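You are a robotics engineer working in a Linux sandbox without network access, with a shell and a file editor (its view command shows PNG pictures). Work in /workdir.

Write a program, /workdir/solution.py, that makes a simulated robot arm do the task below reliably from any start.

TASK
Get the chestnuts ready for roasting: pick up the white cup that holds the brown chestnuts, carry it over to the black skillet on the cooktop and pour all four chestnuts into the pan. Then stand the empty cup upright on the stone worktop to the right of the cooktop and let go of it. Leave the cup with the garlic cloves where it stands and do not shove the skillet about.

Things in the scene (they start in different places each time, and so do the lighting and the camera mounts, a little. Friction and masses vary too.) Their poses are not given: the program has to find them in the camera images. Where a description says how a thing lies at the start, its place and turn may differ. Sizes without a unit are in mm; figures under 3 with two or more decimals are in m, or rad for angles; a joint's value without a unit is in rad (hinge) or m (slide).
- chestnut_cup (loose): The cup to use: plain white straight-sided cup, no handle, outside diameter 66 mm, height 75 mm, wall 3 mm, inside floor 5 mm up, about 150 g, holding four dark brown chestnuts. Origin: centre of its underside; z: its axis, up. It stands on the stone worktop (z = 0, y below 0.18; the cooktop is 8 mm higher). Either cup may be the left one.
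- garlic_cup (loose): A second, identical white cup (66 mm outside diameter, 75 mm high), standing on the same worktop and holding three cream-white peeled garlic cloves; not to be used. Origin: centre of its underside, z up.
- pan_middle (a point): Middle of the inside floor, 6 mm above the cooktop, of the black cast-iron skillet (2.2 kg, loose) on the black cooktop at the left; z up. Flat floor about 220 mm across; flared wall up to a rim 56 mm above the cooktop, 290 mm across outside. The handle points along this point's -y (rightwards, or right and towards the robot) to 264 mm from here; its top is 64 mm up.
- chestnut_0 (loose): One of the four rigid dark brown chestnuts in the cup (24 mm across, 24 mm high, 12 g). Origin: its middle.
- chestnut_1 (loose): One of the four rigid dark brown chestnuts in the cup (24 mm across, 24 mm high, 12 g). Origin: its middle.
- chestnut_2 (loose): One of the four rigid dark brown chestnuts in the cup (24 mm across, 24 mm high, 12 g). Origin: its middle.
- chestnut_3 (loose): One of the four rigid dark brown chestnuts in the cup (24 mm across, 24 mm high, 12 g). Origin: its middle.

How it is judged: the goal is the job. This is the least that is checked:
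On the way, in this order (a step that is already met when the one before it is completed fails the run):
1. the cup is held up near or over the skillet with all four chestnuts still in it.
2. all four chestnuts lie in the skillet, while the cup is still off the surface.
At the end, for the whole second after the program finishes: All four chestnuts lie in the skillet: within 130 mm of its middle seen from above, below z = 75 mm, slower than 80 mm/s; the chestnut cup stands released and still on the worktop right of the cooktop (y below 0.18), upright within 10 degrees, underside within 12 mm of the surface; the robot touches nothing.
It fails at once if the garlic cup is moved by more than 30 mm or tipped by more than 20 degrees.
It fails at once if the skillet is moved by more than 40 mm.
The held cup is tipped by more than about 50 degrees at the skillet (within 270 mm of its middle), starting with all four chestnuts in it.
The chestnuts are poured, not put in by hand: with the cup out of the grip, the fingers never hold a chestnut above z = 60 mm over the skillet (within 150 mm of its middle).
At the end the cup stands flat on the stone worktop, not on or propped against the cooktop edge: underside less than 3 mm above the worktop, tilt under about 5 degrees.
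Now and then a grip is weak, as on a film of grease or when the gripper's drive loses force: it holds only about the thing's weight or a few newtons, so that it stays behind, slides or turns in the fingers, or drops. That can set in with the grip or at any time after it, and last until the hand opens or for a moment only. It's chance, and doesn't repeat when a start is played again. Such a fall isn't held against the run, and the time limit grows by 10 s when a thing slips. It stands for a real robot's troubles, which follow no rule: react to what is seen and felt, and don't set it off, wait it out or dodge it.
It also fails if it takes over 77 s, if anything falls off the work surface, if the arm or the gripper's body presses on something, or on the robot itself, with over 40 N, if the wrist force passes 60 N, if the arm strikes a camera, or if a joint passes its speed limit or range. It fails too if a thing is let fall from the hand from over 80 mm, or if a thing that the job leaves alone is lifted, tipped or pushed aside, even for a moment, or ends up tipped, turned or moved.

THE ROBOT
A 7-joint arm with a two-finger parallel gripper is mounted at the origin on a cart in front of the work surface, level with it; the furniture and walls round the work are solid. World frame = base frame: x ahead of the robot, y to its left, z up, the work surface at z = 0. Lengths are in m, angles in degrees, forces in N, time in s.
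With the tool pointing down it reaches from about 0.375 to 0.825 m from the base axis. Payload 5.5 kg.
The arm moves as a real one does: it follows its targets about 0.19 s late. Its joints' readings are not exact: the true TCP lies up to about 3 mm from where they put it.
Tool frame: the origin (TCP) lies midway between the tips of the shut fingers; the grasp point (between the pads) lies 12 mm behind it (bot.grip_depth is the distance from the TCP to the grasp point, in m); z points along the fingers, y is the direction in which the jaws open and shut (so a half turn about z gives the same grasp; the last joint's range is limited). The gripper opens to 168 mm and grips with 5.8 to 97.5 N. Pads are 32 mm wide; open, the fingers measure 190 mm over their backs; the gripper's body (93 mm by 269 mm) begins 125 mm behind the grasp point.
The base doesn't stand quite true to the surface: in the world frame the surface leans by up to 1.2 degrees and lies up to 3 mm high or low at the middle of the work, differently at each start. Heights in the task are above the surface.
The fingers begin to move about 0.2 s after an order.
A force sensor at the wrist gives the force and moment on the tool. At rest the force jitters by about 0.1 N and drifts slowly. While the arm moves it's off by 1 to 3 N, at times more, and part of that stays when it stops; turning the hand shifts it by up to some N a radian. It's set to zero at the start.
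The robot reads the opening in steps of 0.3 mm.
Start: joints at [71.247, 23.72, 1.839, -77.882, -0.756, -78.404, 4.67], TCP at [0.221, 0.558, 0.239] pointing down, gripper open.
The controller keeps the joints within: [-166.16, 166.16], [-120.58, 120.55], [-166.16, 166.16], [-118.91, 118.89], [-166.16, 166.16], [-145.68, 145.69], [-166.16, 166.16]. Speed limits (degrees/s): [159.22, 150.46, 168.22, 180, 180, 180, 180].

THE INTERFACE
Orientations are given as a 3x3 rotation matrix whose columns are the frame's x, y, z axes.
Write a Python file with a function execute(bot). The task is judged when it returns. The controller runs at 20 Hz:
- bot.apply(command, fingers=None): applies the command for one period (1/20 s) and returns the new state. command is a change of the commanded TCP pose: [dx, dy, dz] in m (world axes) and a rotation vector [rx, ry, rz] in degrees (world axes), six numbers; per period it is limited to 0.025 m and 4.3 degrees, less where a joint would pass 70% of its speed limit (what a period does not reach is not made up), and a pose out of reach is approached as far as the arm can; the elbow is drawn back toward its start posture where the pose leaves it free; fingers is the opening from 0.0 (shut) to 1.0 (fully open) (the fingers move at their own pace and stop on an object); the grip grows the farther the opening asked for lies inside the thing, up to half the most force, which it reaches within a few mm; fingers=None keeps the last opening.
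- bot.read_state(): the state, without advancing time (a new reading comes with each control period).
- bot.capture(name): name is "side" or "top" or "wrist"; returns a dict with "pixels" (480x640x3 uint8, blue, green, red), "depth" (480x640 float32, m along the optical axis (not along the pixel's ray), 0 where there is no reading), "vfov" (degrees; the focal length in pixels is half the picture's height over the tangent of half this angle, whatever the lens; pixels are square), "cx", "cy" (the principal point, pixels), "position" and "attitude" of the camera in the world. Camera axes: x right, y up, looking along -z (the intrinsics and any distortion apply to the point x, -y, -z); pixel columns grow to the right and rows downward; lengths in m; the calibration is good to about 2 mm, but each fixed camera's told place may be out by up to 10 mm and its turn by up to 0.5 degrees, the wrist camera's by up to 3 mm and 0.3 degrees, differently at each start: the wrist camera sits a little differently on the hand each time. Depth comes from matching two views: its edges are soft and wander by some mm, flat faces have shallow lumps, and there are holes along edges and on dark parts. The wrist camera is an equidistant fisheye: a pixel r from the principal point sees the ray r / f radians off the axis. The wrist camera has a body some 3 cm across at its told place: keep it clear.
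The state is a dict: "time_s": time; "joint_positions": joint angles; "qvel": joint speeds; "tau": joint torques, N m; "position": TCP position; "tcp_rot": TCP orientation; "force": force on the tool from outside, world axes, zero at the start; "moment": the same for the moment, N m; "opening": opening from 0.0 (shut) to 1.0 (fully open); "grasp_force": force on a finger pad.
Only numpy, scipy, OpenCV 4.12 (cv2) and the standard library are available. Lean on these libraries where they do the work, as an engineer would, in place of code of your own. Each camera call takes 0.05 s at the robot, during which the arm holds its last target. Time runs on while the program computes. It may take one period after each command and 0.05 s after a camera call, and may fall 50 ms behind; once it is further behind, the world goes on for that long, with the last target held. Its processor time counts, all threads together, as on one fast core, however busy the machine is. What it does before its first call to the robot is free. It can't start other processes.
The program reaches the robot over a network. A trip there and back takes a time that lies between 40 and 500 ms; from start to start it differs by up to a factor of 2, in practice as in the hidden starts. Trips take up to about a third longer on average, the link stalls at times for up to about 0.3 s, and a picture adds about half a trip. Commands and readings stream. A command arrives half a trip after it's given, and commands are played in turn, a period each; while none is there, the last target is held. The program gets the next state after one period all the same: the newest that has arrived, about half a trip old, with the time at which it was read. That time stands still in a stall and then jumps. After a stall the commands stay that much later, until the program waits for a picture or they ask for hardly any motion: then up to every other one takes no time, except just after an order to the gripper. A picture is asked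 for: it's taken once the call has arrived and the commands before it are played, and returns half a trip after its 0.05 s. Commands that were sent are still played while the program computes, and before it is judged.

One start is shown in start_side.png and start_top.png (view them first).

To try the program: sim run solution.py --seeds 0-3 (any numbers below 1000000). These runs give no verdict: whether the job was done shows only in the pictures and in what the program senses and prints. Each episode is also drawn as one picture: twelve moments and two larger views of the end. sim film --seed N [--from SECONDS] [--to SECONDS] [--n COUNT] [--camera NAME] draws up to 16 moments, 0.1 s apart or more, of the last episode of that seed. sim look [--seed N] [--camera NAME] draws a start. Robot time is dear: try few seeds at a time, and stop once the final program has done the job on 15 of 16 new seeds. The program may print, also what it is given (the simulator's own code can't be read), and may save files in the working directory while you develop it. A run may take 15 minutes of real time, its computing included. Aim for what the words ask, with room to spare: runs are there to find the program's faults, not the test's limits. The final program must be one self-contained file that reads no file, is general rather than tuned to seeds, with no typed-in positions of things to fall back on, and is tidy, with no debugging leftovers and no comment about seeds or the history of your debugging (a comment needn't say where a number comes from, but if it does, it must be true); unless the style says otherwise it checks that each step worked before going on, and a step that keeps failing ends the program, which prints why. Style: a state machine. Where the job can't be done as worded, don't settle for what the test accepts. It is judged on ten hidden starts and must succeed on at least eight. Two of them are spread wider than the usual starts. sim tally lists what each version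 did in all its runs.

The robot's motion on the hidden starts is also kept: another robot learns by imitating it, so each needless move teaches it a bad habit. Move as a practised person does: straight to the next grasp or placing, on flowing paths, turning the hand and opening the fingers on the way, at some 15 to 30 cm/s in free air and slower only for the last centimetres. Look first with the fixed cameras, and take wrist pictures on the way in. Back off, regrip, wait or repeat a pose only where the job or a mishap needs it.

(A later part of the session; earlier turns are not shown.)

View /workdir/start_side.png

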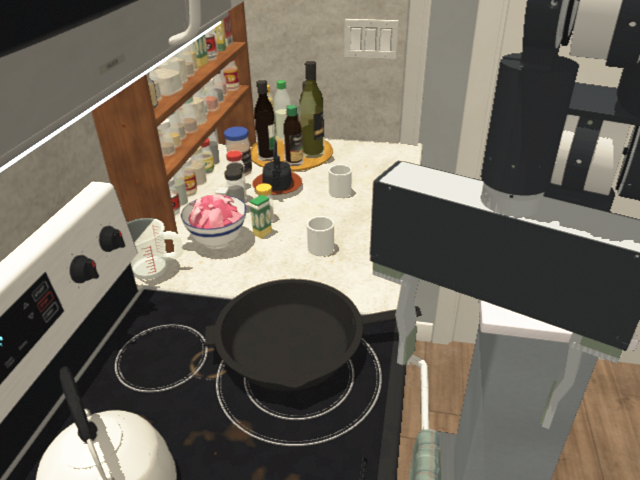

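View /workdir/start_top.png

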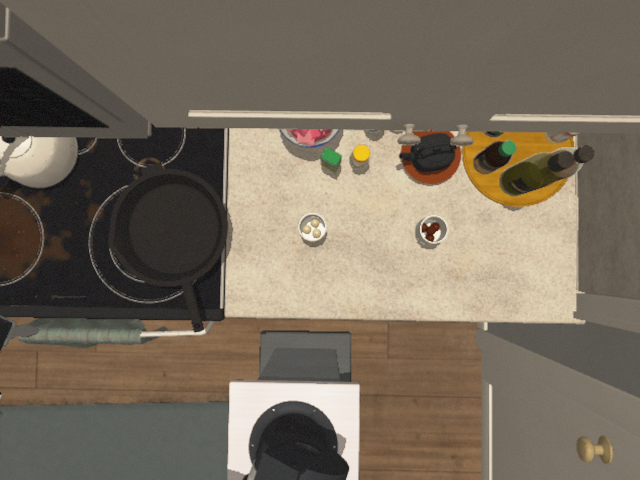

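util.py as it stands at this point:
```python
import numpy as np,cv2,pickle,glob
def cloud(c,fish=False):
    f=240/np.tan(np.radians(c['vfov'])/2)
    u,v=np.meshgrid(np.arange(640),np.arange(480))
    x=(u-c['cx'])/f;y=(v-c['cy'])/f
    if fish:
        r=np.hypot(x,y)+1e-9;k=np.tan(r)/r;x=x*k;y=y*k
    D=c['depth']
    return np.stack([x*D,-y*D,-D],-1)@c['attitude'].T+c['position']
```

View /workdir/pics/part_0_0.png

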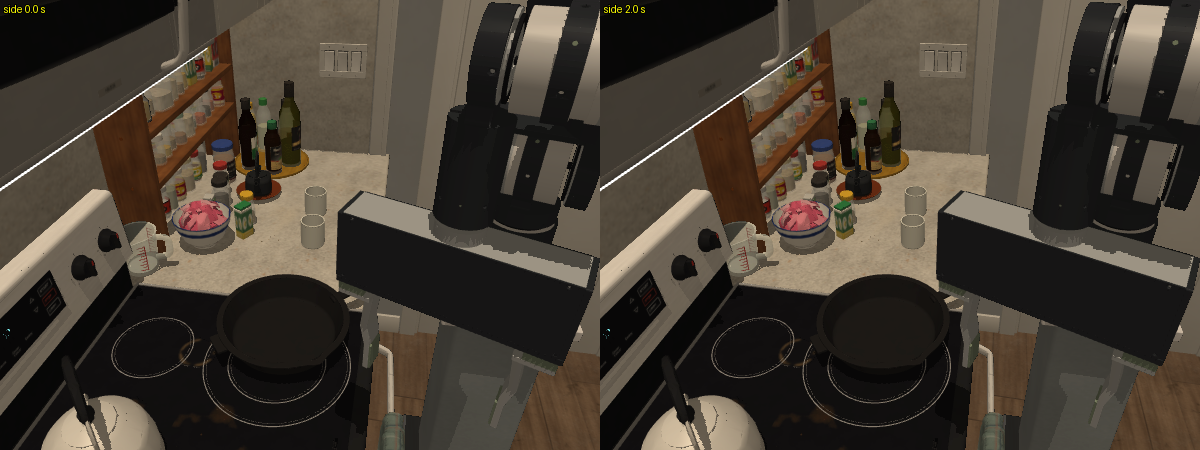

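```bash
cd /workdir; cat > probe2.py <<'E'
import numpy as np, pickle, time
from scipy.spatial.transform import Rotation as Ro
def tool(az,a):
    R0=np.array([[1,0,0],[0,-1,0],[0,0,-1.]])
    return Ro.from_euler('z',az,degrees=True).as_matrix()@Ro.from_euler('y',-a,degrees=True).as_matrix()@R0
def execute(bot):
    s=bot.read_state(); p=s['position'].copy(); R=s['tcp_rot'].copy(); L=[];I=[]
    def go(p1,R1,T,f=None):
        nonlocal p,R
        n=int(T*20); p0=p.copy();R0=R.copy(); w=Ro.from_matrix(R1@R0.T).as_rotvec(); k0=0
        for i in list(range(1,n+1))+[n]*10:
            t=i/n;k=t*t*(3-2*t)
            s=bot.apply(np.r_[(np.array(p1)-p0)*(k-k0),np.degrees(w)*(k-k0)],f);k0=k
            p=p0+(np.array(p1)-p0)*k;R=Ro.from_rotvec(w*k).as_matrix()@R0
            L.append((s,p,R))
        print(np.round(s['joint_positions']),np.round(s['position']-p,4),np.round(s['force'],1),s['time_s'])
        I.append({n:bot.capture(n) for n in('top','side','wrist')}|{'s':s})
    go([.45,.1,.2],tool(-60,20),3,.55)
    go([.47,-.15,.17],tool(-90,45),2)
    go([.45,.27,.15],tool(-90,0),3,.4)
    go([.45,.33,.17],tool(-90,-65),3)
    go([.45,.2,.2],tool(-60,-20),2,0)
    pickle.dump((L,I),open('data/kin.pkl','wb'))
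E
sim run probe2.py --seeds 2
```

```text
seed 2: ran (20.7 s)
  peaks (forces smoothed over 0.04 s; joint_speed as a share of its limit): {'wrist_N': 1.16, 'joint_speed': 0.29}
  printed:
    [  63.   17.  -31. -104.  -13.  -62.  100.] [ 0.      0.0004 -0.0001] [-0.4 -0.1 -0.1] 3.425
    [  49.   38.  -36. -106.  -26.  -59.  124.] [ 0.0009 -0.0002  0.0011] [-0.2  0.2 -0.4] 6.7
    [ 42.  21.  -9. -95.   4. -64. 123.] [0.0011 0.001  0.0013] [-0.3 -0.3 -0. ] 10.9583
    [ -10.   33.    2. -111.   68.  -74.   37.] [0.0003 0.0004 0.0008] [-0.5  0.  -0. ] 15.2167
    [ 10.  18.   2. -93.  19. -76.  66.] [0.0002 0.0002 0.0003] [-0.4  0.2 -0.1] 18.475
seed 2 drawn, picture: /workdir/pics/film_3_2.png
1 run
```

View /workdir/pics/film_3_2.png

```bash
cd /workdir; cat > fit.py <<'E'
from util import *
from scipy.spatial.transform import Rotation as Ro
from scipy.optimize import least_squares
np.set_printoptions(precision=4,suppress=True,linewidth=150)
L,I=pickle.load(open('data/kin.pkl','rb'))
Q=np.radians([l[0]['joint_positions'] for l in L]);P=np.array([l[0]['position'] for l in L]);R=np.array([l[0]['tcp_rot'] for l in L])
AX=np.array([[0,0,1],[0,1,0],[0,0,1],[0,-1,0],[0,0,1],[0,-1,0],[0,0,1.]])
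def fk(Q,off):
    Rm=np.tile(np.eye(3),(len(Q),1,1));p=np.zeros((len(Q),3))
    for i in range(7):
        p=p+Rm@off[i];Rm=Rm@Ro.from_rotvec(Q[:,i:i+1]*AX[i]).as_matrix()
    return p+Rm@off[7],Rm
_,Rm=fk(Q,np.zeros((8,3)))
E=Ro.from_matrix(Rm.transpose(0,2,1)@R);print(E.as_rotvec(degrees=True)[::40])
def mk(x):
    o=np.zeros((8,3));o[1]=x[0:3];o[2]=x[3],x[4],0;o[3]=x[5],0,x[6];o[4]=x[7],x[8],0;o[5]=x[9],0,x[10];o[6]=x[11],x[12],0;o[7]=x[13:16];return o
r=least_squares(lambda x:np.r_[(fk(Q,mk(x))[0]-P).ravel(),1e-4*x],np.zeros(16));print(mk(r.x),np.abs(r.fun).max())
im=np.vstack([np.hstack([i[n]['pixels'] for n in('top','side','wrist')]) for i in I[1:]]);cv2.imwrite('m.png',im)
E
python3 fit.py
```

View /workdir/m.png

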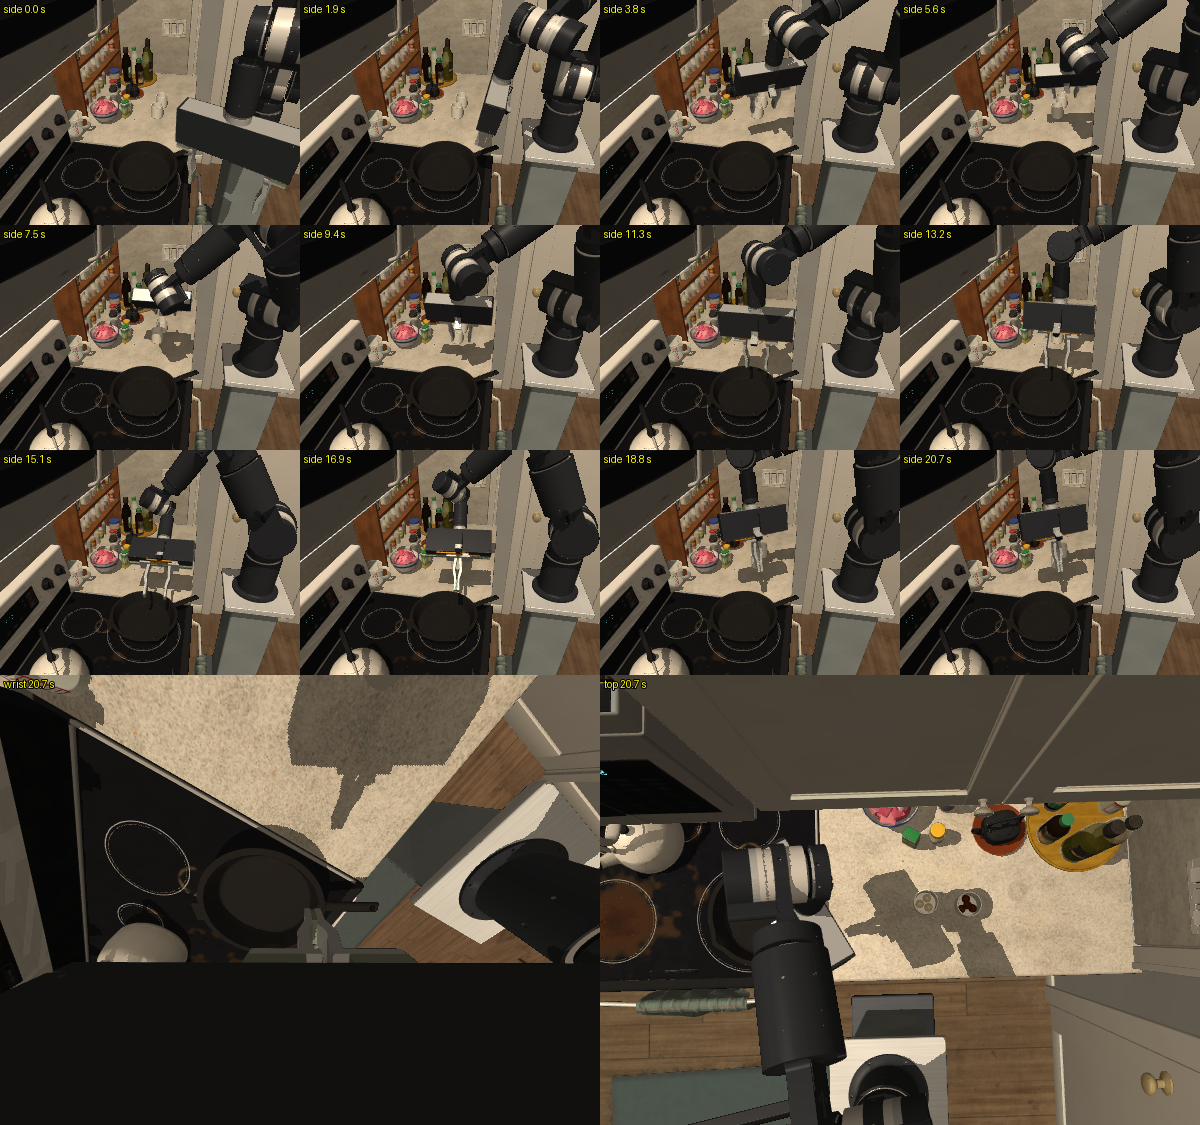

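```text
[[  -0.    0.  180.]
 [  -0.    0.  180.]
 [   0.    0.  180.]
 [   0.    0.  180.]
 [   0.    0. -180.]
 [   0.    0.  180.]
 [  -0.   -0.  180.]
 [  -0.    0. -180.]]
[[ 0.      0.      0.    ]
 [ 0.      0.0499  0.335 ]
 [-0.      0.0499  0.    ]
 [ 0.      0.      0.472 ]
 [-0.     -0.0827  0.    ]
 [ 0.      0.      0.4137]
 [-0.     -0.0598  0.    ]
 [ 0.     -0.      0.4443]] 4.7195999509021635e-05
```

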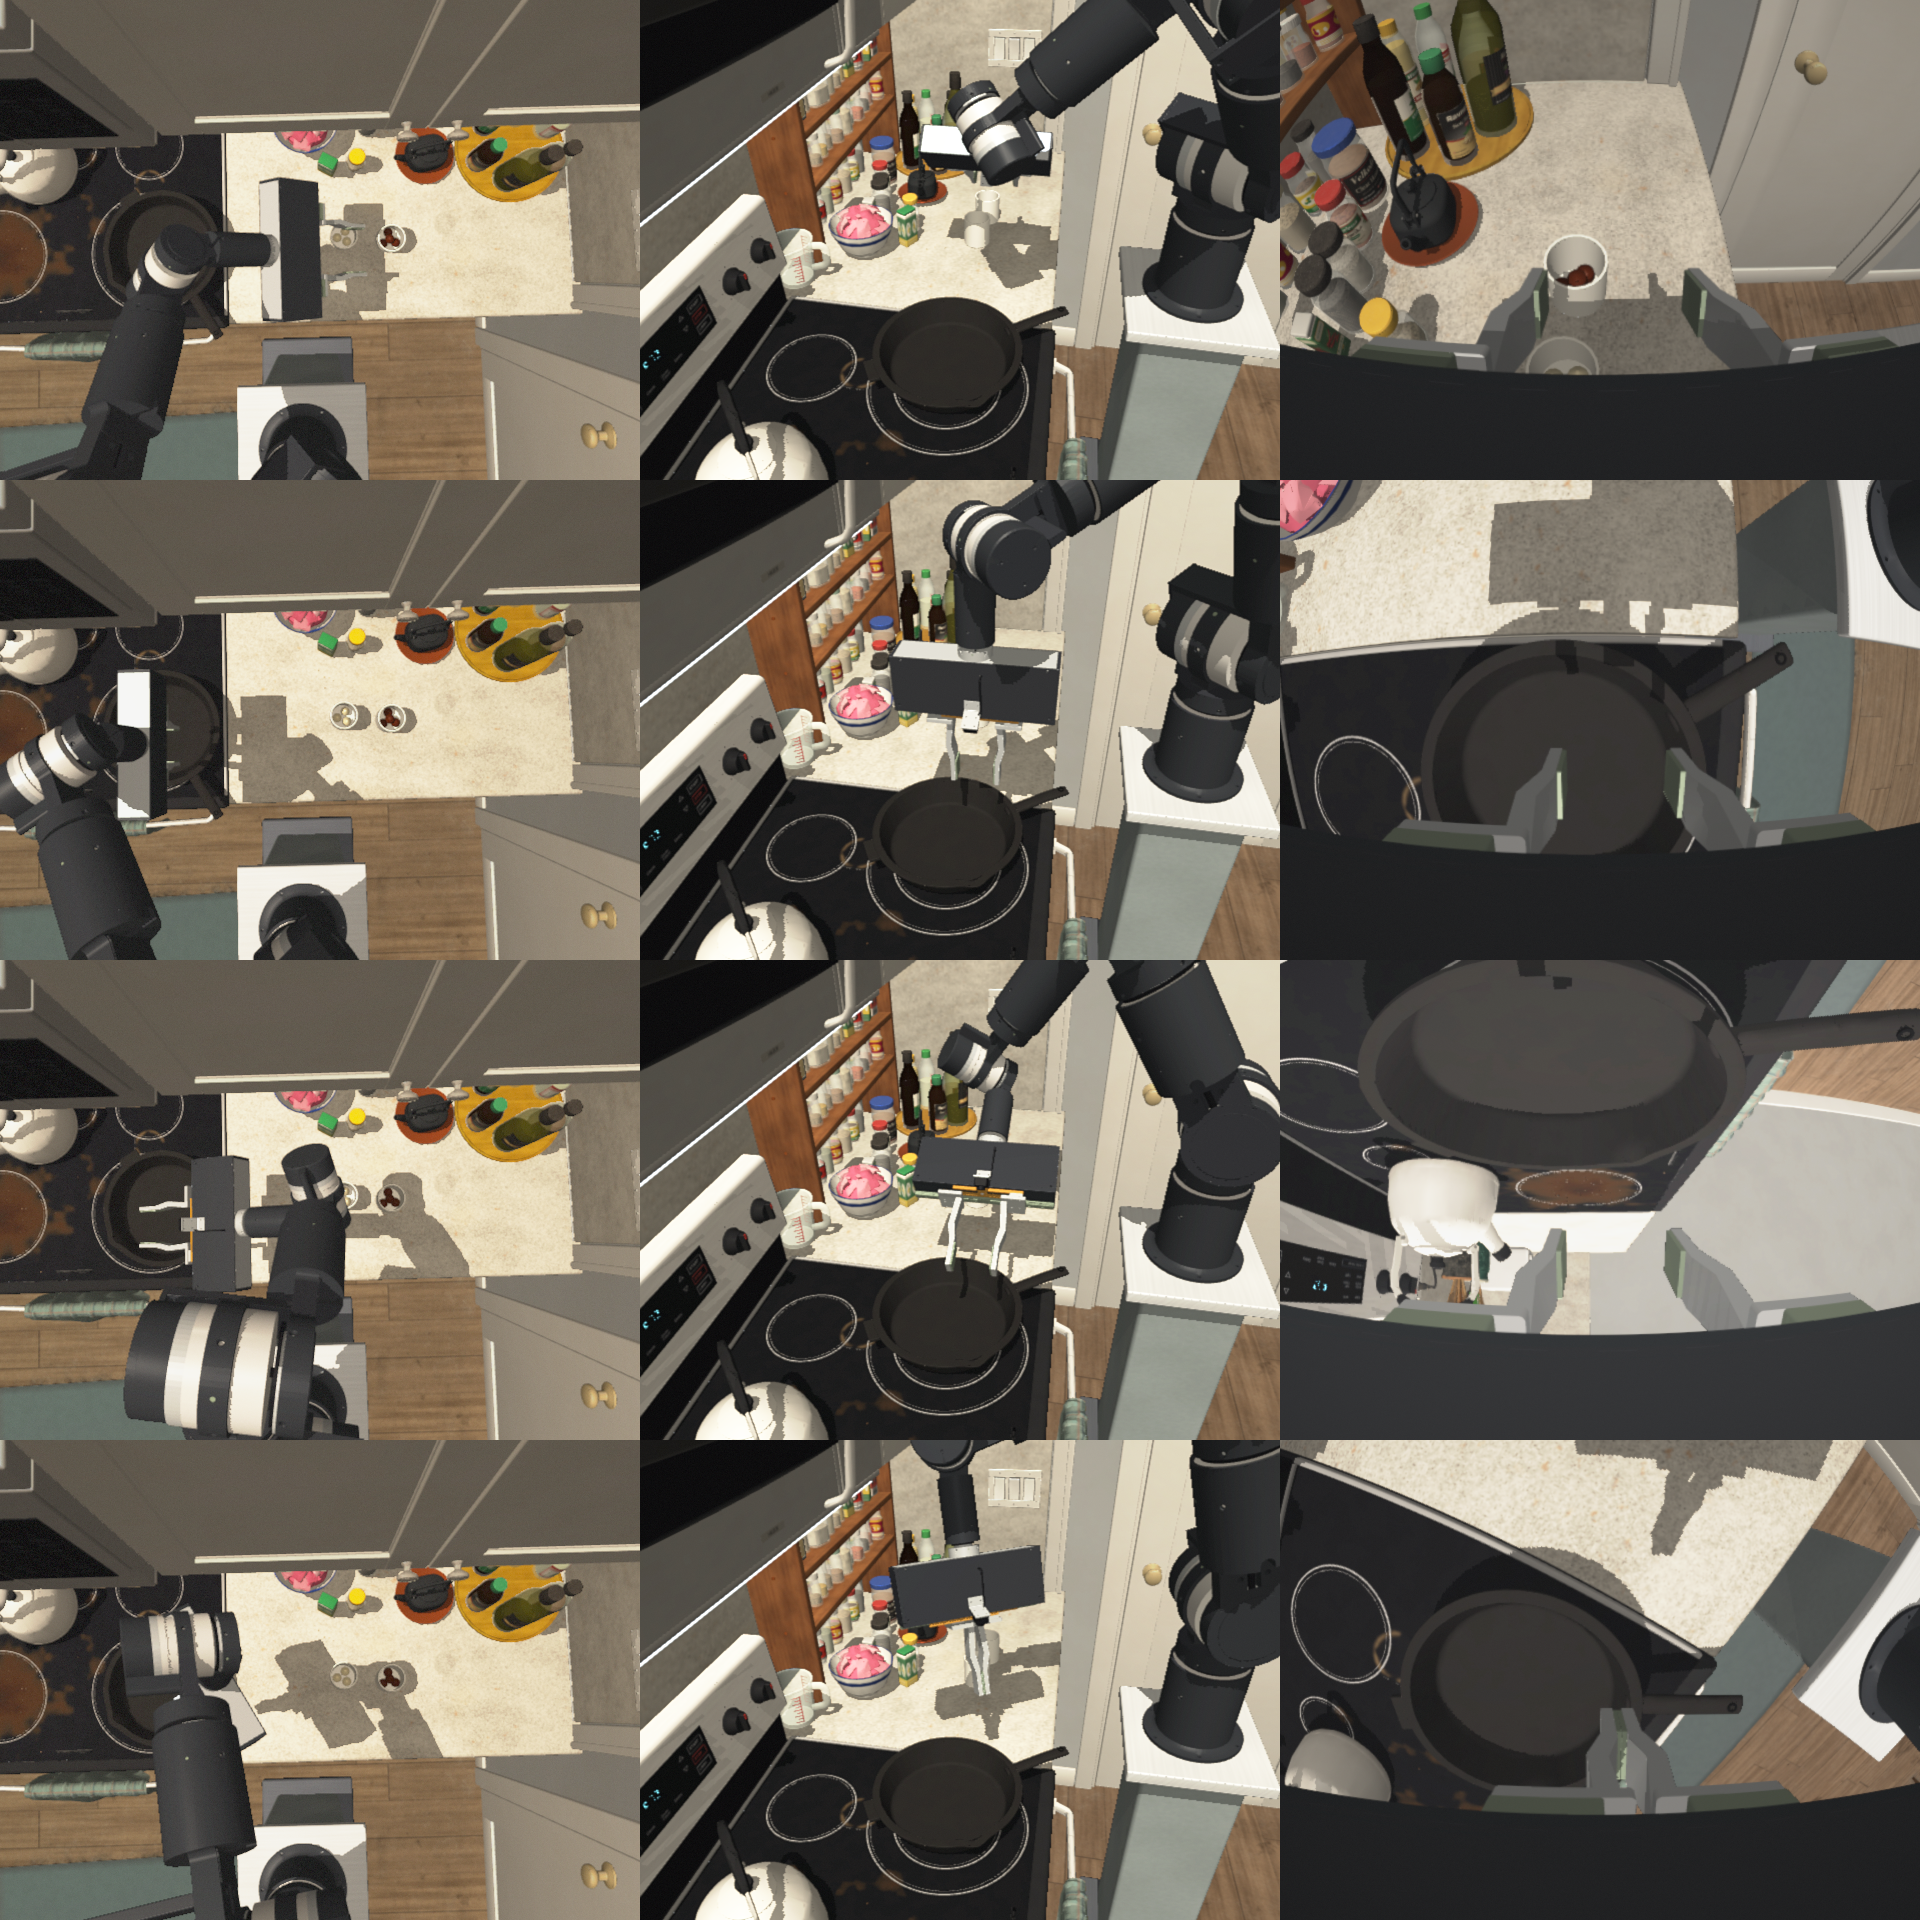

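```bash
cd /workdir; cat > kin.py <<'E'
import numpy as np
from scipy.spatial.transform import Rotation as Ro
AX=np.array([[0,0,1],[0,1,0],[0,0,1],[0,-1,0],[0,0,1],[0,-1,0],[0,0,1.]])
OFF=np.array([[0,0,0],[0,.0998,.335],[0,0,0],[0,0,.472],[0,-.0827,0],[0,0,.4137],[0,-.0598,0],[0,0,.4443]])
Q0=np.radians([71.247, 23.72, 1.839, -77.882, -0.756, -78.404, 4.67])
def fk(q):
    R=np.eye(3);p=np.zeros(3);F=[]
    Rs=Ro.from_rotvec(q[:,None]*AX).as_matrix()
    for i in range(7):
        p=p+R@OFF[i];R=R@Rs[i];F.append((p,R))
    p=p+R@OFF[7]
    J=np.array([np.r_[np.cross(r@AX[i],p-o),r@AX[i]] for i,(o,r) in enumerate(F)]).T
    return p,R@np.diag([-1,-1,1.]),J,F
def step(q,p1,R1,k):
    for it in range(3):
        p,R,J,F=fk(q);Ji=np.linalg.pinv(J)
        dq=Ji@np.r_[p1-p,Ro.from_matrix(R1@R.T).as_rotvec()]
        if it==0:dq+=k*(np.eye(7)-Ji@J)@(Q0-q)
        q=q+dq
    return q
E
python3 -c "
from util import *
from kin import *
np.set_printoptions(precision=1,suppress=True,linewidth=150)
L,I=pickle.load(open('data/kin.pkl','rb'))
for k in (0,.01,.03,.1,.3):
    q=Q0.copy();E=[]
    for i,(s,p,R) in enumerate(L):
        q=step(q,p,R,k)
        if i in(69,119,189,259,309):E.append(np.degrees(q)[2])
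    print(k,np.array(E))
print([round(L[i][0]['joint_positions'][2],1) for i in (69,119,189,259,309)])
for i in range(20,60,3):print(L[i][0]['time_s'],1000*L[i][0]['position'],1000*L[i][1],L[i][0]['opening'])
print([round(L[i][0]['opening'],2) for i in range(25)])
def view(P,C,a,b,ra,rb,s=1300):
    W=int((ra[1]-ra[0])*s);H=int((rb[1]-rb[0])*s);im=np.full((H,W,3),(255,200,200),np.uint8)
    u=((P[:,a]-ra[0])*s).astype(int);v=((rb[1]-P[:,b])*s).astype(int);k=(u>=0)&(u<W)&(v>=0)&(v<H)
    im[v[k],u[k]]=C[k]//2
    for g in np.arange(-1,1.3,.05):
        x=int((g-ra[0])*s);y=int((rb[1]-g)*s)
        cv2.line(im,(x,0),(x,H),(0,160,0));cv2.line(im,(0,y),(W,y),(0,160,0))
        cv2.putText(im,'%.2f'%g,(x,12),0,.4,(0,0,255));cv2.putText(im,'%.2f'%g,(0,y),0,.4,(0,0,255))
    return im
T=[];C=[];W=[];CW=[]
for d in I:
  s=d['s'];o,r=fk(np.radians(s['joint_positions']))[3][4];o=fk(np.radians(s['joint_positions']))[3][5][0]
  for n in('top','side','wrist'):
    P=cloud(d[n],n=='wrist')[d[n]['depth']>0];c=d[n]['pixels'][d[n]['depth']>0]
    t=(P-s['position'])@s['tcp_rot'];m=(abs(t[:,0])<.15)&(abs(t[:,1])<.2)&(t[:,2]<.02)&(t[:,2]>-.37)&(P[:,2]>.1);T.append(t[m]);C.append(c[m])
    t=(P-o)@r;m=(np.abs(t[:,:2]).max(1)<.2)&(P[:,2]>.1);W.append(t[m]);CW.append(c[m])
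T,C,W,CW=map(np.vstack,(T,C,W,CW))
cv2.imwrite('m.png',np.hstack([view(T,C,0,2,(-.15,.15),(-.45,.15)),view(T,C,1,2,(-.2,.2),(-.45,.15)),view(W,CW,0,2,(-.15,.15),(-.45,.15)),view(W,CW,1,2,(-.2,.2),(-.45,.15))]))
"
```

View /workdir/m.png

```text
0 [-37.  -45.7 -28.6 -11.1 -18.8]
0.01 [-38.7 -52.  -40.4 -17.7 -27.7]
0.03 [-41.7 -59.4 -44.6 -17.8 -27.2]
0.1 [-49.4 -65.1 -41.9 -17.7 -26.9]
0.3 [-56.6 -65.4 -41.3 -17.7 -26.9]
[np.float64(-30.5), np.float64(-35.6), np.float64(-8.7), np.float64(1.7), np.float64(1.6)]
0.9833 [255.  489.2 233.1] [285.2 428.8 227.3] 0.549260496183206
1.1333 [268.4 462.6 231. ] [301.4 396.6 224.6] 0.549260496183206
1.2833 [283.1 433.1 228.6] [318.2 363.1 221.8] 0.549260496183206
1.4333 [299.  401.5 226. ] [335.3 328.9 219. ] 0.549260496183206
1.5917 [316.5 366.5 223.1] [352.5 294.6 216.2] 0.549260496183206
1.7333 [332.4 334.6 220.4] [369.3 261.1 213.4] 0.549260496183206
1.8833 [348.1 302.2 217.5] [385.4 229.  210.7] 0.549260496183206
2.0333 [364.8 269.3 214.8] [400.5 198.9 208.2] 0.549260496183206
2.1833 [381.3 237.7 213.5] [414.2 171.5 205.9] 0.549260496183206
2.3417 [397.4 205.9 210.9] [426.1 147.6 204. ] 0.549260496183206
2.4833 [410.5 179.8 208.5] [436.1 127.8 202.3] 0.549260496183206
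2.625 [421.1 155.5 205.6] [443.6 112.8 201.1] 0.549260496183206
2.7833 [431.1 132.  203.1] [448.3 103.3 200.3] 0.549260496183206
2.9417 [440.8 115.6 202.4] [450. 100. 200.] 0.549260496183206
[1.0, 1.0, 1.0, 1.0, 1.0, 1.0, 0.99, 0.96, 0.9, 0.83, 0.76, 0.71, 0.63, 0.59, 0.56, 0.55, 0.55, 0.55, 0.55, 0.55, 0.55, 0.55, 0.55, 0.55, 0.55]
```

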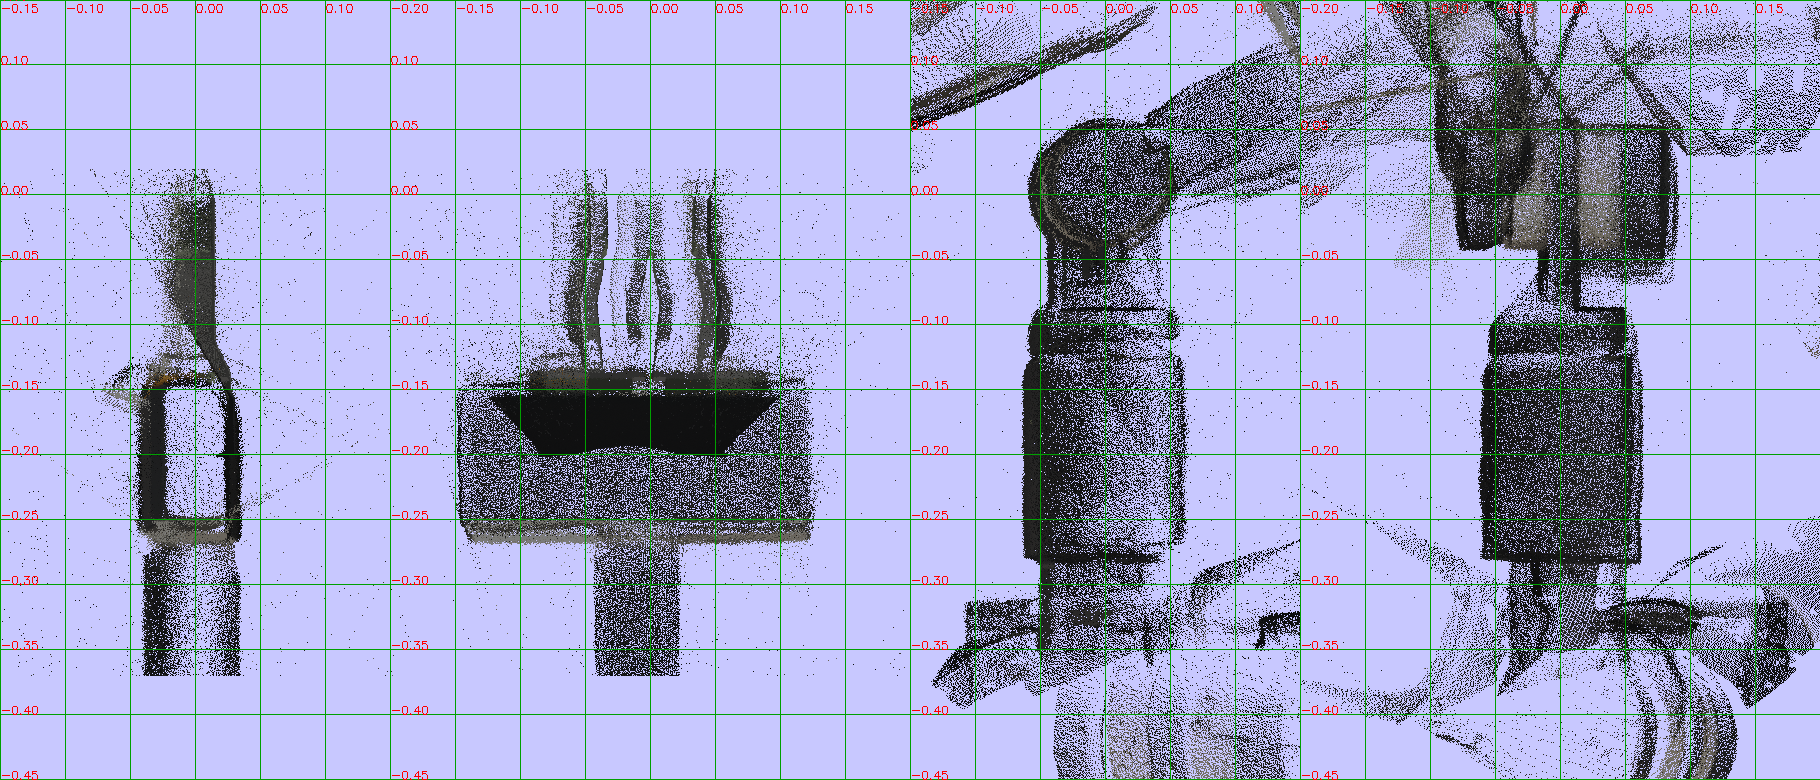

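```bash
cd /workdir; python3 -c "
from util import *
from kin import *
np.set_printoptions(precision=1,suppress=True,linewidth=150)
L,I=pickle.load(open('data/kin.pkl','rb'))
def step(q,p1,R1,k,W):
    for it in range(2):
        p,R,J,F=fk(q);Ji=np.linalg.pinv(J)
        dq=Ji@np.r_[p1-p,Ro.from_matrix(R1@R.T).as_rotvec()]
        if it==0:dq+=k*(np.eye(7)-Ji@J)@(W*(Q0-q))
        q=q+dq
    return q
for W in (np.eye(7)[2],np.array([1,1,1,1,0,0,0]),np.array([0,1,1,1,0,0,0])):
  for k in (.01,.02,.03,.05,.1):
    q=Q0.copy();E=[]
    for i,(s,p,R) in enumerate(L):
        q=step(q,p,R,k,W)
        if i in(69,119,189,259,309):E.append(np.degrees(q)[2])
    print(W,k,np.array(E))
print(np.array([L[i][0]['joint_positions'][2] for i in range(0,310,3)]))
rows=[]
for d in [pickle.load(open(f,'rb')) for f in sorted(glob.glob('data/p_*'))]:
    P=cloud(d['top']);h=cv2.applyColorMap(np.clip((P[...,2]+.02)*2200,0,255).astype('uint8'),cv2.COLORMAP_TURBO);h[d['top']['depth']==0]=0
    rows.append(cv2.resize(np.hstack([d['top']['pixels'][140:340,90:460],h[140:340,90:460]]),None,fx=2.5,fy=2.5,interpolation=0))
w=I[1]['wrist'];P=cloud(w,1);h=cv2.applyColorMap(np.clip((P[...,2]+.02)*2200,0,255).astype('uint8'),cv2.COLORMAP_TURBO);h[w['depth']==0]=0
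rows.append(cv2.resize(np.hstack([w['pixels'][210:380,200:385],h[210:380,200:385]]),None,fx=5,fy=5,interpolation=0))
cv2.imwrite('m.png',np.vstack(rows))
"
```

View /workdir/m.png

```text
[0. 0. 1. 0. 0. 0. 0.] 0.01 [-30.1 -34.1  -9.9   0.9  -1.5]
[0. 0. 1. 0. 0. 0. 0.] 0.02 [-24.3 -24.2  -0.2   4.8   2.2]
[0. 0. 1. 0. 0. 0. 0.] 0.03 [-19.5 -16.9   4.    5.4   2.5]
[0. 0. 1. 0. 0. 0. 0.] 0.05 [-12.5  -8.4   5.7   4.7   1.9]
[0. 0. 1. 0. 0. 0. 0.] 0.1 [-3.8 -1.5  3.9  3.2  1.7]
[1 1 1 1 0 0 0] 0.01 [-32.1 -37.5 -17.  -13.1 -25.9]
[1 1 1 1 0 0 0] 0.02 [-28.6 -32.5 -14.4 -18.2 -30.5]
[1 1 1 1 0 0 0] 0.03 [-26.3 -29.7 -14.4 -22.  -31.4]
[1 1 1 1 0 0 0] 0.05 [-23.6 -27.  -15.6 -26.1 -29.9]
[1 1 1 1 0 0 0] 0.1 [-21.6 -25.  -17.  -29.4 -26.5]
[0 1 1 1 0 0 0] 0.01 [-32.2 -36.2 -12.4  -1.7  -5.3]
[0 1 1 1 0 0 0] 0.02 [-28.2 -28.6  -4.9   0.4  -3.3]
[0 1 1 1 0 0 0] 0.03 [-24.8 -23.   -1.9   0.3  -3.5]
[0 1 1 1 0 0 0] 0.05 [-19.9 -16.2  -0.8  -0.8  -3.7]
[0 1 1 1 0 0 0] 0.1 [-13.5 -10.   -2.5  -2.2  -3.3]
[  1.8   1.8   1.8   1.2  -0.   -1.4  -3.5  -5.8  -8.4 -11.  -13.4 -16.  -18.3 -20.6 -23.  -25.  -27.  -28.5 -29.9 -30.8 -31.2 -31.3 -31.1 -30.5
 -29.4 -29.3 -29.2 -29.2 -29.5 -30.4 -31.3 -32.3 -33.2 -34.2 -34.9 -35.5 -35.8 -35.9 -35.9 -35.9 -34.8 -34.8 -34.7 -34.2 -33.4 -32.3 -31.1 -29.6
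 -28.  -26.2 -24.2 -22.5 -20.7 -19.  -17.2 -15.8 -14.2 -12.9 -11.8 -10.8 -10.   -9.4  -9.   -8.7  -8.2  -8.1  -7.9  -7.6  -7.4  -7.   -6.6  -6.1
  -5.7  -5.2  -4.6  -4.1  -3.5  -2.9  -2.2  -1.5  -0.8  -0.1   0.6   1.2   1.6   1.7   1.7   1.8   1.8   1.8   1.6   1.    0.7   0.4   0.3   0.3
   0.3   0.4   0.6   0.9   1.1   1.3   1.5   1.6]
```

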